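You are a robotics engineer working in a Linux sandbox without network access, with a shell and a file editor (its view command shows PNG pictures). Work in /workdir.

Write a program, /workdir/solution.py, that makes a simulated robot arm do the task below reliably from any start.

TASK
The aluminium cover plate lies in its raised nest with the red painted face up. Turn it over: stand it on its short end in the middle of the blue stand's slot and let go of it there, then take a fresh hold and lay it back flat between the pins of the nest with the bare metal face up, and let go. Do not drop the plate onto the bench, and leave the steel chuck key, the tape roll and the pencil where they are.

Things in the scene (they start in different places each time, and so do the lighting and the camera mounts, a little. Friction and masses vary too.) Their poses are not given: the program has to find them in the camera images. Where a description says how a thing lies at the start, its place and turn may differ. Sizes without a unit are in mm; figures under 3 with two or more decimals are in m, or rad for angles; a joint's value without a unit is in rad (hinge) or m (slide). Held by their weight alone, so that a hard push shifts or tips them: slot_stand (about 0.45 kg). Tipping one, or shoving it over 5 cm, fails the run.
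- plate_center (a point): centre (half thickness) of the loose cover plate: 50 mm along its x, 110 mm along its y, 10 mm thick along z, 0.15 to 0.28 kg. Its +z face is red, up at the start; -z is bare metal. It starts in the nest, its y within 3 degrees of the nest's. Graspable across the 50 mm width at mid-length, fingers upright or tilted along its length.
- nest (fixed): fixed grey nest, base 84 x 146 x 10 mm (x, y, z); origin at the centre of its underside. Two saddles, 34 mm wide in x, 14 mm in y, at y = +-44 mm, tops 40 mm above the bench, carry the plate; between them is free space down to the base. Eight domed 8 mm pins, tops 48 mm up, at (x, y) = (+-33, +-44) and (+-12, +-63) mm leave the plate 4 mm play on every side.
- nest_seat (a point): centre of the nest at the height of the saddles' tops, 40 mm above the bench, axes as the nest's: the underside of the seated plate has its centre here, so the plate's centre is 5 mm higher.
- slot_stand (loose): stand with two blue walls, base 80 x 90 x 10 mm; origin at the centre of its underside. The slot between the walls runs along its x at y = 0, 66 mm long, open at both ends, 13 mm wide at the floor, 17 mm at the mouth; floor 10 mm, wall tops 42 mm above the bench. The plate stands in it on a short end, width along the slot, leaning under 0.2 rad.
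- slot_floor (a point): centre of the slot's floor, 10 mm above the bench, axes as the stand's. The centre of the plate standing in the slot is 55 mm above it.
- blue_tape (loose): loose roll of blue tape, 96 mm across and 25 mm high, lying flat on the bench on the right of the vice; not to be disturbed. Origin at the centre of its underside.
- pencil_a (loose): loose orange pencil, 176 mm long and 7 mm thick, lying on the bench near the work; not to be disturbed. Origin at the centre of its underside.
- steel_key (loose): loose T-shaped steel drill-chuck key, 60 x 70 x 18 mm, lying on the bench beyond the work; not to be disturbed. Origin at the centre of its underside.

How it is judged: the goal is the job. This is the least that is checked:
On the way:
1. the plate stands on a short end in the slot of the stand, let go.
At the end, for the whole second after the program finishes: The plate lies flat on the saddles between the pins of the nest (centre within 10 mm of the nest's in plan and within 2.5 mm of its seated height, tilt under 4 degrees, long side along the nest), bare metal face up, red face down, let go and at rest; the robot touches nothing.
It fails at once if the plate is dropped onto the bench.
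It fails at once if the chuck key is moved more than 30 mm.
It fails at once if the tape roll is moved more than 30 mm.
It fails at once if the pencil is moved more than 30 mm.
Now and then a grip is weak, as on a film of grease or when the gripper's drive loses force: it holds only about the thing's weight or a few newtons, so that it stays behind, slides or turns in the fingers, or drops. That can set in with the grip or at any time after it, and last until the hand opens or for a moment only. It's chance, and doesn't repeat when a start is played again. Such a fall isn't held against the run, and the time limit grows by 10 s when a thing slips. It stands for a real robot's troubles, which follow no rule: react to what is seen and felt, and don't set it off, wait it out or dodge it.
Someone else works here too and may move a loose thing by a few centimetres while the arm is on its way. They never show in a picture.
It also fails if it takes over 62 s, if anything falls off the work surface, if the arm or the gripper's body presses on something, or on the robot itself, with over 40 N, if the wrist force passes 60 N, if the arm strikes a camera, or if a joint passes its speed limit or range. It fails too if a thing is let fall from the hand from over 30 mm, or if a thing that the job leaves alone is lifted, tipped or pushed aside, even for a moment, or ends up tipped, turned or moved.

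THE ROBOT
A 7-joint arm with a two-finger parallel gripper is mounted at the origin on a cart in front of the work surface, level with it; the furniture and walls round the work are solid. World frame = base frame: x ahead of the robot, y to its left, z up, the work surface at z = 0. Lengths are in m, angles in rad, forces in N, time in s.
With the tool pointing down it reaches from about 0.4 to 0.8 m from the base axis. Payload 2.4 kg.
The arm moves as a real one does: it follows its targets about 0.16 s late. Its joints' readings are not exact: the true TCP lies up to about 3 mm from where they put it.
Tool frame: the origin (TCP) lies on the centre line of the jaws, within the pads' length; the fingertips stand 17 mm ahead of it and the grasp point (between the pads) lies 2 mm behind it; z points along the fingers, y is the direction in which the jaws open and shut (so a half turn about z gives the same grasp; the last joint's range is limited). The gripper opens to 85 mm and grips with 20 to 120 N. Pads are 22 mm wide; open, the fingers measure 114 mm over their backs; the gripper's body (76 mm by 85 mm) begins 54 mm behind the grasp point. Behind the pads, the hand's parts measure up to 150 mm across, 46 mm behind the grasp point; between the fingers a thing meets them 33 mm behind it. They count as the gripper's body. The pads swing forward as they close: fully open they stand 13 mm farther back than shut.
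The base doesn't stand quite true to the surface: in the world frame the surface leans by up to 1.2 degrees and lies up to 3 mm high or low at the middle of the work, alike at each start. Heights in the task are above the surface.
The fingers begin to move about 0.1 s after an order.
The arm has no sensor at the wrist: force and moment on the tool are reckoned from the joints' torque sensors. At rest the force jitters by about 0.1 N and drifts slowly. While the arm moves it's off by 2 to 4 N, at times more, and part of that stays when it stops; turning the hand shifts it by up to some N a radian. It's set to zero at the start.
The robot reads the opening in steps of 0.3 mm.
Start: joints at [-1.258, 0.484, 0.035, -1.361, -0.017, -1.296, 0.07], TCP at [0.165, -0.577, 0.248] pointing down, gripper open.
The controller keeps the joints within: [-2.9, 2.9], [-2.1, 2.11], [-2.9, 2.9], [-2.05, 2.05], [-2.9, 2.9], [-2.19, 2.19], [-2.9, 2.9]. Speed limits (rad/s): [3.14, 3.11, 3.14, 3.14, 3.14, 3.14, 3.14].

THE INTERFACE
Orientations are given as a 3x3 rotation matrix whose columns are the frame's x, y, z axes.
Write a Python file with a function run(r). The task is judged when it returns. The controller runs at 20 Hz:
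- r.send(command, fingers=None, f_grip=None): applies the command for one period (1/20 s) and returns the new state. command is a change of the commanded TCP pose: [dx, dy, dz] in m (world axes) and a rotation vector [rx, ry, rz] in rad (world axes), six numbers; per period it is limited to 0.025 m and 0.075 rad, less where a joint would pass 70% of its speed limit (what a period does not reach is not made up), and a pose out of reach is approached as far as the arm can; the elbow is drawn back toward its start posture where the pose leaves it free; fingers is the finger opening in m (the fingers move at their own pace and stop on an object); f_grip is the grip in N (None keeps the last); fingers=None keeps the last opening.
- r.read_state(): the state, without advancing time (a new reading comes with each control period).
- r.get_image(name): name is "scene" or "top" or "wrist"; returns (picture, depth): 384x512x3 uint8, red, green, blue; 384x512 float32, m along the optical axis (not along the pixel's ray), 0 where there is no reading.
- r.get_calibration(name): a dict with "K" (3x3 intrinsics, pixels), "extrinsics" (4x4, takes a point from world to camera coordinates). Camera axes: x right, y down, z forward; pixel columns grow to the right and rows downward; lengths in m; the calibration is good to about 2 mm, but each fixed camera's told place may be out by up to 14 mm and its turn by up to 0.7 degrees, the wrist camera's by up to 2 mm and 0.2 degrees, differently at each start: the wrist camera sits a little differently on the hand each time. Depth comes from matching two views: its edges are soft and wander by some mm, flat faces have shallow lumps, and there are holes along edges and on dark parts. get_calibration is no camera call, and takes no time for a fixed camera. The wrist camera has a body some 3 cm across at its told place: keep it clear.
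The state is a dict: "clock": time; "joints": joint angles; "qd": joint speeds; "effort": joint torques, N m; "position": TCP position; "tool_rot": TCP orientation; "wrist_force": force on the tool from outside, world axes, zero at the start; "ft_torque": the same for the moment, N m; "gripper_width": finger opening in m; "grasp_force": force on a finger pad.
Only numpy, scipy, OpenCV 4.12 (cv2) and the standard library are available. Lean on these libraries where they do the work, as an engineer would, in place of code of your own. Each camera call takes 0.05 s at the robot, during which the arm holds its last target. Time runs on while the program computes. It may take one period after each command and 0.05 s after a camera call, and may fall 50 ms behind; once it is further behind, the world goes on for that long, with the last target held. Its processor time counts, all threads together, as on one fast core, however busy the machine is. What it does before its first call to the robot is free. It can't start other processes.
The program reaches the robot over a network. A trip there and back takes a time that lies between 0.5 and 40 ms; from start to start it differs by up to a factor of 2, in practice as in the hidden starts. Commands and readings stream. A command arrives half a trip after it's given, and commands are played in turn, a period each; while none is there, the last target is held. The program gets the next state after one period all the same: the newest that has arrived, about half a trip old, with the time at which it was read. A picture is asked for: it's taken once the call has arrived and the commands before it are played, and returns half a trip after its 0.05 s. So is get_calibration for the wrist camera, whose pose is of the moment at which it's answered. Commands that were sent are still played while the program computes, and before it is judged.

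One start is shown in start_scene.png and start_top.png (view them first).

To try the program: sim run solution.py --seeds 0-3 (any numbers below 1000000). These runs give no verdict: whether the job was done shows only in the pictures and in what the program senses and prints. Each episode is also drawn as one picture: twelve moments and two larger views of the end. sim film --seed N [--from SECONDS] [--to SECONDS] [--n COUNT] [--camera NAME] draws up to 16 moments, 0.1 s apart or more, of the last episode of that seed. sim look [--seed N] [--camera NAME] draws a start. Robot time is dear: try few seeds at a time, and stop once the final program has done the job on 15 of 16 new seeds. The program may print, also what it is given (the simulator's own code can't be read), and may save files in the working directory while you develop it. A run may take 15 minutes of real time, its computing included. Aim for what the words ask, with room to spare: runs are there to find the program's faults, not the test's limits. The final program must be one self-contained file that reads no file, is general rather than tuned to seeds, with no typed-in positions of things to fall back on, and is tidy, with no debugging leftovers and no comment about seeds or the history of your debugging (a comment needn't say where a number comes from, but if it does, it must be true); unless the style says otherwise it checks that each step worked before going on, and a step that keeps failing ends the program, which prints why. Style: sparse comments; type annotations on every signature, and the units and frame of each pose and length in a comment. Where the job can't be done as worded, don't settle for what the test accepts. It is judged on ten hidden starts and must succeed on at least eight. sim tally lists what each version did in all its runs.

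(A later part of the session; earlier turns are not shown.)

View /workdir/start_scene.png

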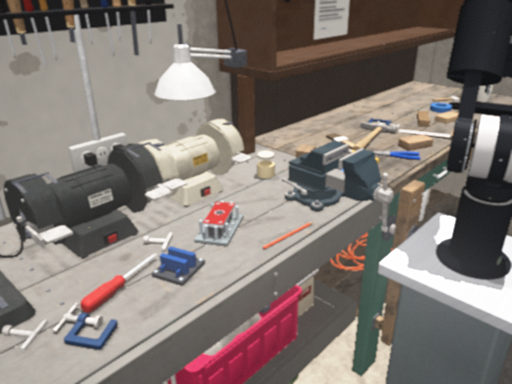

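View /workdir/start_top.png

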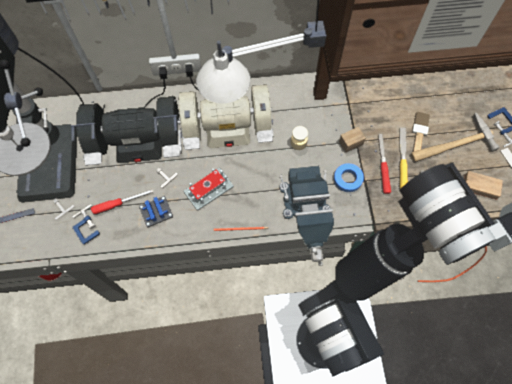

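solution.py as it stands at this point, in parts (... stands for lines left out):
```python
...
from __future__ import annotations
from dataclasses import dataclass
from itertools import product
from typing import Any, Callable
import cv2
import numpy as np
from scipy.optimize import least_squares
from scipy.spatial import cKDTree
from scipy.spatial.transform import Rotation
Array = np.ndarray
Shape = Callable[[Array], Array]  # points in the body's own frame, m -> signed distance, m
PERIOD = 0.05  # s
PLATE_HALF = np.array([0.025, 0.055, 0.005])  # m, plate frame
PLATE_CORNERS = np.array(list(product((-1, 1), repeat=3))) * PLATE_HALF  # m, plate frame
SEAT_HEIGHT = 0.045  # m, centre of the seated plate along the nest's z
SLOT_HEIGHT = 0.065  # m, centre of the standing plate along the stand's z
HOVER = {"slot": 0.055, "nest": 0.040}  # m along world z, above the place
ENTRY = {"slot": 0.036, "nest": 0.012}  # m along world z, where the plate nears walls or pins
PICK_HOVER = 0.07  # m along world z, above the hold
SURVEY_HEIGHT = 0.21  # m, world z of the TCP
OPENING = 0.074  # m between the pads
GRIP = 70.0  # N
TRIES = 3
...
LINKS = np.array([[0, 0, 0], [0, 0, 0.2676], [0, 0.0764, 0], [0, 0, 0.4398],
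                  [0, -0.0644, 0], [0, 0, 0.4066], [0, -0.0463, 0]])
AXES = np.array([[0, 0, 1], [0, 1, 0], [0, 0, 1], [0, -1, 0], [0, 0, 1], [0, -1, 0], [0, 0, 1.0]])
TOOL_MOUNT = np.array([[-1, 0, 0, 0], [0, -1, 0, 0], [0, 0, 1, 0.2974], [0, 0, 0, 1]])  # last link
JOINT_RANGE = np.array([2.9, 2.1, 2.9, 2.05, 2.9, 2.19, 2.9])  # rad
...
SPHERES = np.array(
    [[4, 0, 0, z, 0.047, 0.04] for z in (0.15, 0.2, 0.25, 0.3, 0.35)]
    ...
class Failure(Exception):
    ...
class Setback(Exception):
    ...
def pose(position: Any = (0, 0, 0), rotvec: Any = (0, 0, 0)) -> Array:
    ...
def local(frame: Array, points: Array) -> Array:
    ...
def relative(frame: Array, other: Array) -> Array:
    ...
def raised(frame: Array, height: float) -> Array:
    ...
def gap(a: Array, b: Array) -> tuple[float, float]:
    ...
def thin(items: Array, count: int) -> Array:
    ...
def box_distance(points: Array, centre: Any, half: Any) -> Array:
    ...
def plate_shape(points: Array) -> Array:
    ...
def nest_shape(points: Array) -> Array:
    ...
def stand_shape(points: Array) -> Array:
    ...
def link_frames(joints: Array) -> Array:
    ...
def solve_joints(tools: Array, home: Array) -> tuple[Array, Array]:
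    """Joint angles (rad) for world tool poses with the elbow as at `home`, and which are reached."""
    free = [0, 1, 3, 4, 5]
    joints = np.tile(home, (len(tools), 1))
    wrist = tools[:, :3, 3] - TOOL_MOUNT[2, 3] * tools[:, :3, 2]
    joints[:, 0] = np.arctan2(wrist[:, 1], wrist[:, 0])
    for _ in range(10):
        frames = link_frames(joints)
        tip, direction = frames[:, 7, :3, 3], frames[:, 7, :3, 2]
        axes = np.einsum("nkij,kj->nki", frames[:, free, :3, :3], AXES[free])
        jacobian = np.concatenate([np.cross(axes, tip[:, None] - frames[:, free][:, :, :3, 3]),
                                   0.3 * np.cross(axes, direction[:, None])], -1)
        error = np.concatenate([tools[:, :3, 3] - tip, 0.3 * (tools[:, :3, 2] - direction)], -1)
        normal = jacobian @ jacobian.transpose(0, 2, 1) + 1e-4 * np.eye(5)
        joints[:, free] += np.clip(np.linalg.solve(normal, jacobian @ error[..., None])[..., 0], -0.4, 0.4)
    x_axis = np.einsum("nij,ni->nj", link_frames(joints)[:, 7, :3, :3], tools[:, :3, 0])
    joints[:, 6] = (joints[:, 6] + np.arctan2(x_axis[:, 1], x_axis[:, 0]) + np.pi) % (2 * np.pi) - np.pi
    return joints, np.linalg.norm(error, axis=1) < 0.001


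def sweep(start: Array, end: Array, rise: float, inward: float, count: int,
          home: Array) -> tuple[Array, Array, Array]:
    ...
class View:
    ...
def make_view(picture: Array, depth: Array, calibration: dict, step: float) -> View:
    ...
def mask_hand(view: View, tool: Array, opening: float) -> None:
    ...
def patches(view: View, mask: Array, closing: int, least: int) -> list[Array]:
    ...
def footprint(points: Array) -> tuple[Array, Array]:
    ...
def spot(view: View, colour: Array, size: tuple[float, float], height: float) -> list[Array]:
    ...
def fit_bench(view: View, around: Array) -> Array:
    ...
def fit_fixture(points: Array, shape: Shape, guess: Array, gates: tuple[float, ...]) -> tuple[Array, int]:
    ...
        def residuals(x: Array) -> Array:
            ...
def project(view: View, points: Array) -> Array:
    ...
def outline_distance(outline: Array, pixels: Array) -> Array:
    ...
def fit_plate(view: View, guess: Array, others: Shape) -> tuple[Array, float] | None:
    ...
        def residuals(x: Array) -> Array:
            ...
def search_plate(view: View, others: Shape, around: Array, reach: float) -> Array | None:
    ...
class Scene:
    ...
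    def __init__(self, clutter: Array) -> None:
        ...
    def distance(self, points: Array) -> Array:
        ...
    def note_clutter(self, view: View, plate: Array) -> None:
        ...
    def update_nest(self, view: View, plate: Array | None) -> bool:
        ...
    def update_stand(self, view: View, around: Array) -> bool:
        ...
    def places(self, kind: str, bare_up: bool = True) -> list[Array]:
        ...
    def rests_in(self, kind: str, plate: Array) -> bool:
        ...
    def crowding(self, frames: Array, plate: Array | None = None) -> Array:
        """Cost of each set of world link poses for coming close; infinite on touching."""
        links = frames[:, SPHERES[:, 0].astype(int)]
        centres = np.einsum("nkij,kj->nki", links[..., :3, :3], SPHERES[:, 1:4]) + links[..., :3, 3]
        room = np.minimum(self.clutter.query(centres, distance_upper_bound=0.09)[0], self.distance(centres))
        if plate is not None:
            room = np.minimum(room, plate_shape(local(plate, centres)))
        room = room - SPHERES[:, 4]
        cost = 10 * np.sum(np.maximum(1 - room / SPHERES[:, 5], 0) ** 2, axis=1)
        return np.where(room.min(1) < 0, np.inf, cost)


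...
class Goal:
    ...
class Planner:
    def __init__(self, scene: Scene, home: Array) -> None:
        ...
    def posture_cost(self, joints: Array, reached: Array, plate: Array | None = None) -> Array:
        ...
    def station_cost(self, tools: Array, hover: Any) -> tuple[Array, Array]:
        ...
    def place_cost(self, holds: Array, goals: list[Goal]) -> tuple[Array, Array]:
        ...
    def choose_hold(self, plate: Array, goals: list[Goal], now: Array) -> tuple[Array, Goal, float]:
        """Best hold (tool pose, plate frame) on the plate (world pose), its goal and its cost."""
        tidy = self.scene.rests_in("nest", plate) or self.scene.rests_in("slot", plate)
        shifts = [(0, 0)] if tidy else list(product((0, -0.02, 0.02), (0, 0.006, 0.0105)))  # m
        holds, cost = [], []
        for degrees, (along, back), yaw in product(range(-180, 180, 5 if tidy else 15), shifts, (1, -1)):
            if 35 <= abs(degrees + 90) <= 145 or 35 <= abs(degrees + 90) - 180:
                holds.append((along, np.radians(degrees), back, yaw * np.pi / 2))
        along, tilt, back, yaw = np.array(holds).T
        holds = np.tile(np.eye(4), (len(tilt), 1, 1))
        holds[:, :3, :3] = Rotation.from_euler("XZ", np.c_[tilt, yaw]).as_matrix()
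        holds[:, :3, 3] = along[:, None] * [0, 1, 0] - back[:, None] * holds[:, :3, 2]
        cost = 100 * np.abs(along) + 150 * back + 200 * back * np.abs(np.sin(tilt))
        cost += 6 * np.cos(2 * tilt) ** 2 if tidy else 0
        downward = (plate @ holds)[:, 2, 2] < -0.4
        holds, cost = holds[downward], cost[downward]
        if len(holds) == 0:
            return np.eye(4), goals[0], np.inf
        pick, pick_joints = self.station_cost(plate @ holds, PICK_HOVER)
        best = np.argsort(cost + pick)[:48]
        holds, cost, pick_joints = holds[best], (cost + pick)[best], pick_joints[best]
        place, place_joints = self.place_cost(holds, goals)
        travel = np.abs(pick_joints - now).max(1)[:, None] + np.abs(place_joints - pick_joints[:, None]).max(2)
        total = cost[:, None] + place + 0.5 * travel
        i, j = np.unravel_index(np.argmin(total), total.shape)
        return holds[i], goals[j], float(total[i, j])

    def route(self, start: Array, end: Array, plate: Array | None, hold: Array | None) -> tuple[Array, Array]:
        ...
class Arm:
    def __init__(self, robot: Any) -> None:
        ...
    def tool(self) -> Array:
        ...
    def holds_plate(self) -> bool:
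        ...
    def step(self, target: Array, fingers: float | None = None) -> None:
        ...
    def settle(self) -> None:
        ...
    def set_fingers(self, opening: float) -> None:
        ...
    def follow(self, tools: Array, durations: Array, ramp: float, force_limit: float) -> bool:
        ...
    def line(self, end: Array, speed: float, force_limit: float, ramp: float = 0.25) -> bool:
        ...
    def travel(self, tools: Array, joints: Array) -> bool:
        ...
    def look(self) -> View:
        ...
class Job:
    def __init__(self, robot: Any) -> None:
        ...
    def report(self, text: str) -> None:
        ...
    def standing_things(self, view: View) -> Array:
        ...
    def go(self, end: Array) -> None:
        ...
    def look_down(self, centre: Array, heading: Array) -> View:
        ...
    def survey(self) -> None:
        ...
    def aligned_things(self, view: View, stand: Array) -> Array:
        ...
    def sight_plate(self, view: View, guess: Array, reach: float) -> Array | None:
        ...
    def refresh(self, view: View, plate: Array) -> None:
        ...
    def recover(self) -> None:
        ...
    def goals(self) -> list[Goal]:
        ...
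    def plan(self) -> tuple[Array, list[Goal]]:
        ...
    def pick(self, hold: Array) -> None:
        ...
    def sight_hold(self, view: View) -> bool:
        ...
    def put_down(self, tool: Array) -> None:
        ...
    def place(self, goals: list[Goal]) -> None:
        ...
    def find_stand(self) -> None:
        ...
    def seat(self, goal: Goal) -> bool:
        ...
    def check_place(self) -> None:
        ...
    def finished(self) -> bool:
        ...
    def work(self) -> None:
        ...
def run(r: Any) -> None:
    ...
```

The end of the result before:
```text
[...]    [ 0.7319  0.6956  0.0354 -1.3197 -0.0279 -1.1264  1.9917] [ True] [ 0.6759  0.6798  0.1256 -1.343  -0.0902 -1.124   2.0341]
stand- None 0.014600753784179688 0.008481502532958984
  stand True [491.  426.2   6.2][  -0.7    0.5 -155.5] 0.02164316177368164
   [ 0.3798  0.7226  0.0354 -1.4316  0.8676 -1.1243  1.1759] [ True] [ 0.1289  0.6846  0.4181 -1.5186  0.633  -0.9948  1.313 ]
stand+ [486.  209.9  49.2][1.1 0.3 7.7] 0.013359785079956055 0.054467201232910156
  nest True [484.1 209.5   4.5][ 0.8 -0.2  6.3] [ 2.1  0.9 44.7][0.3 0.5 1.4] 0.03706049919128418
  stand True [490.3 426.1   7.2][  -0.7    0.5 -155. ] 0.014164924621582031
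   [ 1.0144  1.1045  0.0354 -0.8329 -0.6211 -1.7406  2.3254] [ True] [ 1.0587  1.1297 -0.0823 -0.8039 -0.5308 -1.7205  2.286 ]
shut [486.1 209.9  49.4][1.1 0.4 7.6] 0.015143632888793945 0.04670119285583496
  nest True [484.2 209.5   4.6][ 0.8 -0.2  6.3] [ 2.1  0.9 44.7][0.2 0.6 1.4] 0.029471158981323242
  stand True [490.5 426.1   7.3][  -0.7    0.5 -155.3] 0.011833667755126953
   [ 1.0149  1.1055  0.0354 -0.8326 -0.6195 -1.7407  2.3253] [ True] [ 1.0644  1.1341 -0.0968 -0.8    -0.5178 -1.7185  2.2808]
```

```bash
cd /workdir; python3 - <<'E'
s=open('solution.py').read()
a=s.index("        holds, cost = [], []\n"); b=s.index("        holds = np.tile(np.eye(4), (len(tilt)")
s=s[:a]+'''        tilts = np.radians(np.arange(-180, 180, 5 if tidy else 15))  # about the plate's x
        tilts = tilts[np.abs(np.cos(tilts)) > 0.57]  # keeps the plate's end off the palm
        tilt, along, back, yaw = np.array([(t, *shift, y) for t in tilts for shift in shifts
                                           for y in (np.pi / 2, -np.pi / 2)]).T
'''+s[b:]
open('solution.py','w').write(s)
E
cat > dev/t2.py <<'E'
import sys,pickle,time,glob; sys.path.insert(0,'/workdir')
import numpy as np, solution as S
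np.set_printoptions(precision=2,suppress=True,linewidth=170)
d=pickle.load(open('data/p0_1799217919341.pkl','rb'))
class R:
    def read_state(s): return dict(d['s'])
    def get_image(s,n): return d[n][:2]
    def get_calibration(s,n): return d[n][2]
t=time.time();j=S.Job(R());print('init',time.time()-t,len(j.scene.tall))
sc=j.scene;sc.bench=S.pose((.49,.21,.0047),(.015,-.002,0))
j.plate=S.pose((.4854,.2111,.0497),(0,0,.13))
sc.tall=np.vstack([j.aligned_things(v,np.array([.5,.42,0])) for v in j.overview]);sc.clutter=S.cKDTree(sc.tall)
rng=np.random.default_rng(0)
def on(x,y,a): return S.pose((x,y,.0047+.015*(y-.21)),(0,0,a))
def tilt(T): return '%+3.0f%s'%(np.degrees(np.arctan2(-T[1,2],-T[2,2])),'U' if T[2,0]>0 else 'L')
def room(q):
    F=S.link_frames(q)[:,S.SPHERES[:15,0].astype(int)];c=np.einsum("nkij,kj->nki",F[...,:3,:3],S.SPHERES[:15,1:4])+F[...,:3,3]
    r=sc.clutter.query(c)[0]-S.SPHERES[:15,4];return '%3.0f@%d'%(r.min()*1000,r.min(0).argmin())
for k in range(int(sys.argv[1])):
    A=(rng.uniform(.42,.55),rng.uniform(.19,.31),rng.uniform(0,.52));B=(rng.uniform(.39,.51),rng.uniform(.39,.52),rng.uniform(0,.52))
    if np.hypot(A[0]-B[0],A[1]-B[1])<.14: continue
    if k%2:A,B=B,A
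    sc.nest=on(*A);sc.stand=on(*B);j.plate=sc.nest@S.pose((0,0,.045));j.stood=False;out=''
    j.arm.state['joints']=np.array([.5,.4,0,-1.6,0,-1.1,2 if k%2==0 else -1]);last=None
    try:
      for n in range(2):
        t=time.time();hold,goals=j.plan();t=time.time()-t
        c,q=j.planner.place_cost(hold[None],goals);g=goals[c[0].argmin()]
        P=j.plate@hold;Q=g.plate@hold;pc,pq=j.planner.station_cost(P[None],.07)
        if last is not None: tools,qq=j.planner.route(last,S.raised(P,.07),j.plate,None);out+=' ~'+room(qq)
        tools,qq=j.planner.route(S.raised(P,.055),S.raised(Q,S.HOVER[g.kind]),None,hold)
        q4=S.solve_joints(np.array([P,Q,S.raised(P,.07),S.raised(Q,.07)]),j.planner.home)[0]
        out+=' | %s>%s c=%.1f,%.1f j7 %.1f %.1f j4 %.2f %s ~%s t%.2f'%(tilt(P),tilt(Q),pc[0],c.min()-g.cost,pq[0,6],q[0,c[0].argmin(),6],q4[:,3].max(),room(q4),room(qq),t)
        j.plate=g.plate;j.stood=True;last=S.raised(Q,.07);j.arm.state['joints']=qq[-1]
    except S.Failure as e: out+=' FAIL '+str(e)
    print(np.array(A),np.array(B),out)
E
OMP_NUM_THREADS=1 python3 dev/t2.py 50
```

```text
init 0.16963982582092285 36011
[0.5  0.22 0.02] [0.39 0.5  0.47]  | +40U>-47L c=0.1,0.0 j7 2.5 1.1 j4 -1.45  91@12 ~105@13 t0.21 ~140@5 | +42U>+45L c=0.0,0.1 j7 2.4 -0.6 j4 -1.04  87@11 ~ 77@14 t0.05
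[0.5 0.5 0. ] [0.5  0.28 0.28]  | -40U>+49L c=0.0,0.0 j7 -1.6 -0.7 j4 -1.43  71@12 ~ 88@13 t0.19 ~ 78@7 | -44U>-45L c=0.0,0.1 j7 -2.1 1.3 j4 -1.54  42@7 ~ 58@14 t0.05
[0.53 0.19 0.38] [0.41 0.5  0.28]  | +43U>-44L c=0.1,0.0 j7 2.4 1.2 j4 -1.60  99@13 ~104@13 t0.20 ~154@5 | +44U>+43L c=0.2,0.1 j7 2.5 -0.7 j4 -0.79  99@13 ~ 80@14 t0.05
[0.4  0.48 0.34] [0.46 0.24 0.01]  | -38U>+50L c=0.0,0.0 j7 -1.9 -0.5 j4 -1.44 123@12 ~135@13 t0.21 ~ 82@11 | -45U>-43L c=1.8,0.1 j7 -2.1 1.1 j4 -1.63  46@9 ~ 74@11 t0.06
[0.5  0.24 0.52] [0.51 0.48 0.34]  | +41U>-43L c=0.4,0.0 j7 2.4 1.3 j4 -1.32  43@13 ~ 60@5 t0.20 ~ 62@5 | +43U>+41L c=0.0,0.4 j7 2.3 -0.7 j4 -0.66  92@5 ~ 92@14 t0.05
[0.48 0.46 0.16] [0.51 0.24 0.07]  | -45U>+45L c=0.1,0.0 j7 -1.9 -0.6 j4 -1.38  82@13 ~ 94@13 t0.20 ~104@11 | -45U>-45L c=0.2,0.1 j7 -2.1 1.2 j4 -1.57  73@11 ~ 74@14 t0.06
[0.48 0.3  0.49] [0.43 0.46 0.17]  | +41U>-45L c=0.1,0.0 j7 2.4 1.2 j4 -1.58 120@13 ~131@13 t0.19 ~125@5 | +50U>+37L c=0.8,0.0 j7 2.5 -0.7 j4 -0.76 119@13 ~126@13 t0.05
[0.5  0.42 0.32] [0.5  0.23 0.2 ]  | -43U>+44L c=0.1,0.0 j7 -2.0 -0.7 j4 -1.46  54@7 ~ 57@6 t0.20 ~102@11 | -44U>-43L c=0.0,0.1 j7 -2.1 1.1 j4 -1.46  54@7 ~ 52@6 t0.06
[0.43 0.29 0.41] [0.42 0.5  0.03]  | +43U>-45L c=0.3,0.2 j7 2.5 1.3 j4 -1.65 152@13 ~164@13 t0.19 ~102@5 | +40U>+48L c=1.0,1.0 j7 2.6 -0.6 j4 -0.60 102@5 ~105@5 t0.05
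[0.49 0.42 0.03] [0.46 0.21 0.23]  | -40U>+49L c=0.0,0.0 j7 -1.8 -0.6 j4 -1.66  86@13 ~101@13 t0.20 ~ 71@12 | -44U>+45L c=0.4,0.1 j7 -2.2 -0.6 j4 -0.77  38@11 ~ 63@11 t0.05
[0.47 0.21 0.05] [0.46 0.43 0.35]  | +40U>-48L c=0.3,0.0 j7 2.5 1.1 j4 -1.54  66@7 ~ 77@6 t0.20 ~ 82@6 | +43U>+45L c=0.0,0.1 j7 2.4 -0.5 j4 -1.08 120@11 ~ 89@14 t0.06
[0.4  0.47 0.48] [0.45 0.3  0.19]  | -42U>+44L c=0.1,0.0 j7 -2.0 -0.6 j4 -1.44 125@11 ~133@5 t0.19 ~128@7 | -44U>+42L c=0.7,0.1 j7 -2.1 -0.7 j4 -1.15  96@8 ~119@7 t0.06
[0.48 0.3  0.26] [0.44 0.47 0.52]  | +44U>-41L c=0.2,0.0 j7 2.5 1.1 j4 -1.42  85@14 ~ 93@5 t0.18 ~ 94@5 | +41U>-44L c=0.0,0.1 j7 2.3 1.0 j4 -1.09  56@7 ~ 65@7 t0.05
[0.45 0.46 0.41] [0.54 0.25 0.39]  | -43U>+43L c=0.1,0.0 j7 -2.0 -0.8 j4 -1.49  73@13 ~ 93@5 t0.19 ~ 46@7 | -43U>-43L c=4.8,0.1 j7 -2.1 1.1 j4 -1.39  12@7 ~ 33@7 t0.05
[0.49 0.52 0.5 ] [0.54 0.31 0.01]  | -46U>+40L c=1.0,0.0 j7 -2.0 -0.7 j4 -1.08  31@11 ~ 50@11 t0.19 ~ 66@13 | -45U>+41L c=0.0,0.1 j7 -2.0 -0.9 j4 -0.69  48@7 ~ 74@7 t0.05
[0.44 0.31 0.46] [0.49 0.45 0.12]  | +37U>-50L c=0.0,0.0 j7 2.4 1.2 j4 -1.58  75@13 ~ 94@13 t0.18 ~ 82@5 | +45U>+42L c=0.6,0.1 j7 2.4 -0.6 j4 -0.65  82@5 ~ 89@5 t0.05
[0.45 0.45 0.48] [0.52 0.3  0.14]  | -42U>+45L c=0.1,0.0 j7 -2.0 -0.7 j4 -1.20  59@13 ~ 75@5 t0.19 ~ 77@7 | -45U>+42L c=0.0,0.1 j7 -2.0 -0.7 j4 -1.14  41@7 ~ 67@7 t0.04
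[0.43 0.28 0.32] [0.39 0.48 0.01]  | +44U>-45L c=0.5,1.0 j7 2.5 1.3 j4 -1.64 170@13 ~178@13 t0.19 ~126@5 | +45U>+44L c=1.3,0.1 j7 2.6 -0.6 j4 -0.71 126@5 ~130@5 t0.05
[0.4  0.5  0.03] [0.52 0.25 0.48]  | -40U>+47L c=0.4,0.0 j7 -1.7 -0.7 j4 -1.61 101@13 ~117@13 t0.20 ~ 37@7 | -52U>+35L c=5.0,0.0 j7 -2.3 -0.5 j4 -0.83  12@7 ~ 31@7 t0.06
[0.46 0.24 0.5 ] [0.46 0.42 0.13]  | +41U>-45L c=0.7,0.1 j7 2.5 1.2 j4 -1.69 109@13 ~127@13 t0.20 ~123@5 | +45U>-41L c=0.1,0.1 j7 2.5 0.8 j4 -0.92  44@7 ~ 50@7 t0.06
[0.42 0.47 0.29] [0.54 0.22 0.06]  | -39U>+50L c=0.0,0.0 j7 -1.8 -0.7 j4 -1.33  64@12 ~ 74@14 t0.20 ~ 80@14 | -45U>+44L c=0.0,0.1 j7 -2.1 -0.6 j4 -0.96  51@12 ~ 73@13 t0.06
[0.53 0.26 0.15] [0.44 0.5  0.33]  | +45U>-43L c=0.1,0.0 j7 2.5 1.2 j4 -1.35  67@12 ~ 83@13 t0.19 ~123@14 | +43U>-45L c=0.0,0.1 j7 2.4 1.0 j4 -0.79  53@7 ~ 61@14 t0.05
[0.46 0.5  0.08] [0.54 0.23 0.29]  | -40U>+49L c=0.0,0.0 j7 -1.7 -0.7 j4 -1.43  67@13 ~ 85@13 t0.14 ~ 63@11 | -49U>-40L c=0.1,0.0 j7 -2.2 1.4 j4 -1.45  23@11 ~ 47@7 t0.04
[0.47 0.3  0.02] [0.49 0.44 0.43]  | +40U>-47L c=0.4,0.0 j7 2.6 1.1 j4 -1.33  41@5 ~ 40@5 t0.13 ~ 41@5 | +47U>+40L c=0.0,0.0 j7 2.3 -0.6 j4 -0.98 101@13 ~101@14 t0.03
[0.47 0.43 0.37] [0.42 0.23 0.04]  | -38U>+50L c=0.0,0.0 j7 -1.9 -0.5 j4 -1.51  81@12 ~ 89@5 t0.14 ~ 73@11 | -45U>-43L c=3.4,0.1 j7 -2.2 1.1 j4 -1.51  34@9 ~ 64@11 t0.06
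[0.54 0.21 0.45] [0.4  0.44 0.22]  | +42U>-44L c=0.1,0.5 j7 2.4 1.1 j4 -1.65  89@13 ~ 99@13 t0.14 ~179@13 | +44U>+42L c=0.3,0.1 j7 2.5 -0.7 j4 -1.09  89@13 ~ 85@14 t0.04
[0.53 0.25 0.18] [0.51 0.43 0.1 ]  | +45U>-45L c=0.1,0.0 j7 2.4 1.3 j4 -1.36  60@13 ~ 78@13 t0.18 ~ 83@5 | +45U>-45L c=0.5,0.1 j7 2.4 1.0 j4 -0.66  44@7 ~ 47@14 t0.05
[0.51 0.51 0.39] [0.53 0.29 0.35]  | -38U>+48L c=0.0,0.0 j7 -1.8 -0.7 j4 -1.24  45@11 ~ 64@13 t0.16 ~ 33@7 | -58U>-28L c=4.2,0.0 j7 -2.2 1.5 j4 -1.21  18@7 ~ 24@7 t0.05
[0.53 0.22 0.07] [0.47 0.48 0.09]  | +45U>-45L c=0.2,0.0 j7 2.5 1.3 j4 -1.37  66@12 ~ 80@13 t0.18 ~ 75@5 | +40U>+50L c=0.7,1.0 j7 2.5 -0.6 j4 -0.58  62@11 ~ 37@14 t0.05
[0.49 0.2  0.51] [0.46 0.39 0.4 ]  | +41U>-43L c=1.3,0.0 j7 2.4 1.1 j4 -1.55  65@7 ~ 81@6 t0.19 ~ 85@5 | +43U>-41L c=0.0,0.1 j7 2.4 0.8 j4 -1.27  35@14 ~ 43@14 t0.04
[0.41 0.48 0.1 ] [0.55 0.26 0.17]  | -40U>+50L c=0.2,0.0 j7 -1.7 -0.7 j4 -1.25  49@13 ~ 72@14 t0.17 ~ 65@11 | -45U>+45L c=0.0,0.2 j7 -2.0 -0.5 j4 -0.78  37@7 ~ 61@7 t0.05
[0.5  0.26 0.5 ] [0.4  0.45 0.39]  | +41U>-43L c=0.1,0.0 j7 2.4 1.1 j4 -1.64 118@13 ~128@13 t0.19 ~150@5 | +43U>+41L c=0.0,0.1 j7 2.5 -0.7 j4 -1.14 118@13 ~124@13 t0.05
[0.48 0.4  0.21] [0.44 0.24 0.03]  | -39U>+50L c=0.0,0.0 j7 -1.9 -0.5 j4 -1.50  87@13 ~102@13 t0.20 ~ 77@11 | -45U>+44L c=2.4,0.1 j7 -2.1 -0.7 j4 -1.04  40@9 ~ 67@11 t0.05
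[0.53 0.25 0.47] [0.48 0.51 0.07]  | +42U>-45L c=0.1,0.0 j7 2.4 1.4 j4 -1.53  86@13 ~ 96@13 t0.16 ~ 55@5 | +35U>+52L c=1.1,2.8 j7 2.4 -0.6 j4 -0.39  55@5 ~ 59@5 t0.05
[0.47 0.45 0.09] [0.43 0.2  0.45]  | -40U>+47L c=0.0,2.1 j7 -1.7 -0.6 j4 -1.63  98@13 ~111@13 t0.21 ~ 61@12 | -42U>-45L c=0.3,0.1 j7 -2.3 1.2 j4 -1.65  31@11 ~ 54@12 t0.06
[0.51 0.23 0.37] [0.45 0.46 0.41]  | +43U>-43L c=0.1,0.0 j7 2.4 1.2 j4 -1.50  98@12 ~ 99@5 t0.20 ~102@5 | +43U>-43L c=0.0,0.1 j7 2.4 0.9 j4 -1.05  43@7 ~ 51@14 t0.05
[0.49 0.45 0.51] [0.43 0.26 0.1 ]  | -41U>+45L c=0.1,0.0 j7 -2.0 -0.5 j4 -1.31  44@5 ~ 45@5 t0.19 ~ 95@11 | -45U>+41L c=2.1,0.1 j7 -2.2 -0.8 j4 -1.07  54@9 ~ 87@11 t0.06
[0.44 0.31 0.42] [0.45 0.5  0.31]  | +38U>-49L c=0.0,0.0 j7 2.4 1.1 j4 -1.51  97@11 ~107@14 t0.20 ~112@14 | +44U>+42L c=0.1,0.1 j7 2.4 -0.6 j4 -0.75 133@5 ~138@5 t0.06
[0.49 0.44 0.17] [0.51 0.3  0.03]  | -40U>+50L c=0.0,0.0 j7 -1.8 -0.6 j4 -1.15  70@13 ~ 87@13 t0.15 ~ 98@13 | -45U>+45L c=0.2,0.1 j7 -2.0 -0.7 j4 -0.78  75@7 ~ 98@7 t0.05
[0.55 0.28 0.25] [0.44 0.5  0.05]  | +44U>-45L c=0.1,0.0 j7 2.4 1.3 j4 -1.28  43@13 ~ 61@13 t0.18 ~ 84@5 | +40U>+49L c=1.4,1.0 j7 2.5 -0.7 j4 -0.51  43@13 ~ 51@13 t0.05
[0.43 0.49 0.12] [0.51 0.28 0.42]  | -45U>+42L c=0.1,0.0 j7 -1.9 -0.8 j4 -1.49  92@13 ~111@13 t0.20 ~ 70@9 | -33U>-55L c=0.3,2.9 j7 -2.0 0.9 j4 -1.49  33@7 ~ 63@6 t0.05
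[0.47 0.24 0.28] [0.4  0.44 0.  ]  | +44U>-45L c=0.3,1.6 j7 2.5 1.2 j4 -1.63 137@12 ~147@13 t0.20 ~132@5 | +45U>+44L c=1.1,0.1 j7 2.7 -0.6 j4 -0.90 132@5 ~116@14 t0.06
[0.47 0.5  0.51] [0.52 0.29 0.07]  | -41U>+45L c=0.1,0.0 j7 -1.9 -0.7 j4 -1.20  53@11 ~ 74@12 t0.19 ~ 94@13 | -45U>+41L c=0.0,0.1 j7 -2.0 -0.8 j4 -0.89  60@7 ~ 85@7 t0.05
[0.53 0.24 0.51] [0.51 0.46 0.39]  | +41U>-43L c=0.1,0.0 j7 2.4 1.2 j4 -1.32  40@13 ~ 44@5 t0.20 ~ 46@5 | +43U>+41L c=0.0,0.1 j7 2.3 -0.7 j4 -0.87  94@13 ~ 80@14 t0.05
[0.47 0.43 0.4 ] [0.54 0.25 0.45]  | -43U>+42L c=0.1,0.0 j7 -2.0 -0.8 j4 -1.47  68@5 ~ 68@5 t0.19 ~ 40@7 | -42U>+43L c=8.6,0.1 j7 -2.2 -0.7 j4 -1.10   4@7 ~ 29@7 t0.05
[0.49 0.2  0.2 ] [0.4  0.45 0.22]  | +44U>-44L c=0.3,0.4 j7 2.5 1.2 j4 -1.61 117@12 ~126@13 t0.20 ~173@5 | +44U>+44L c=0.2,0.1 j7 2.5 -0.6 j4 -1.03 117@12 ~ 94@14 t0.05
[0.5  0.48 0.43] [0.48 0.26 0.06]  | -42U>+45L c=0.1,0.0 j7 -1.9 -0.6 j4 -1.28  34@12 ~ 53@5 t0.20 ~104@11 | -45U>+42L c=0.8,0.1 j7 -2.1 -0.8 j4 -0.81  69@9 ~ 97@11 t0.05
```

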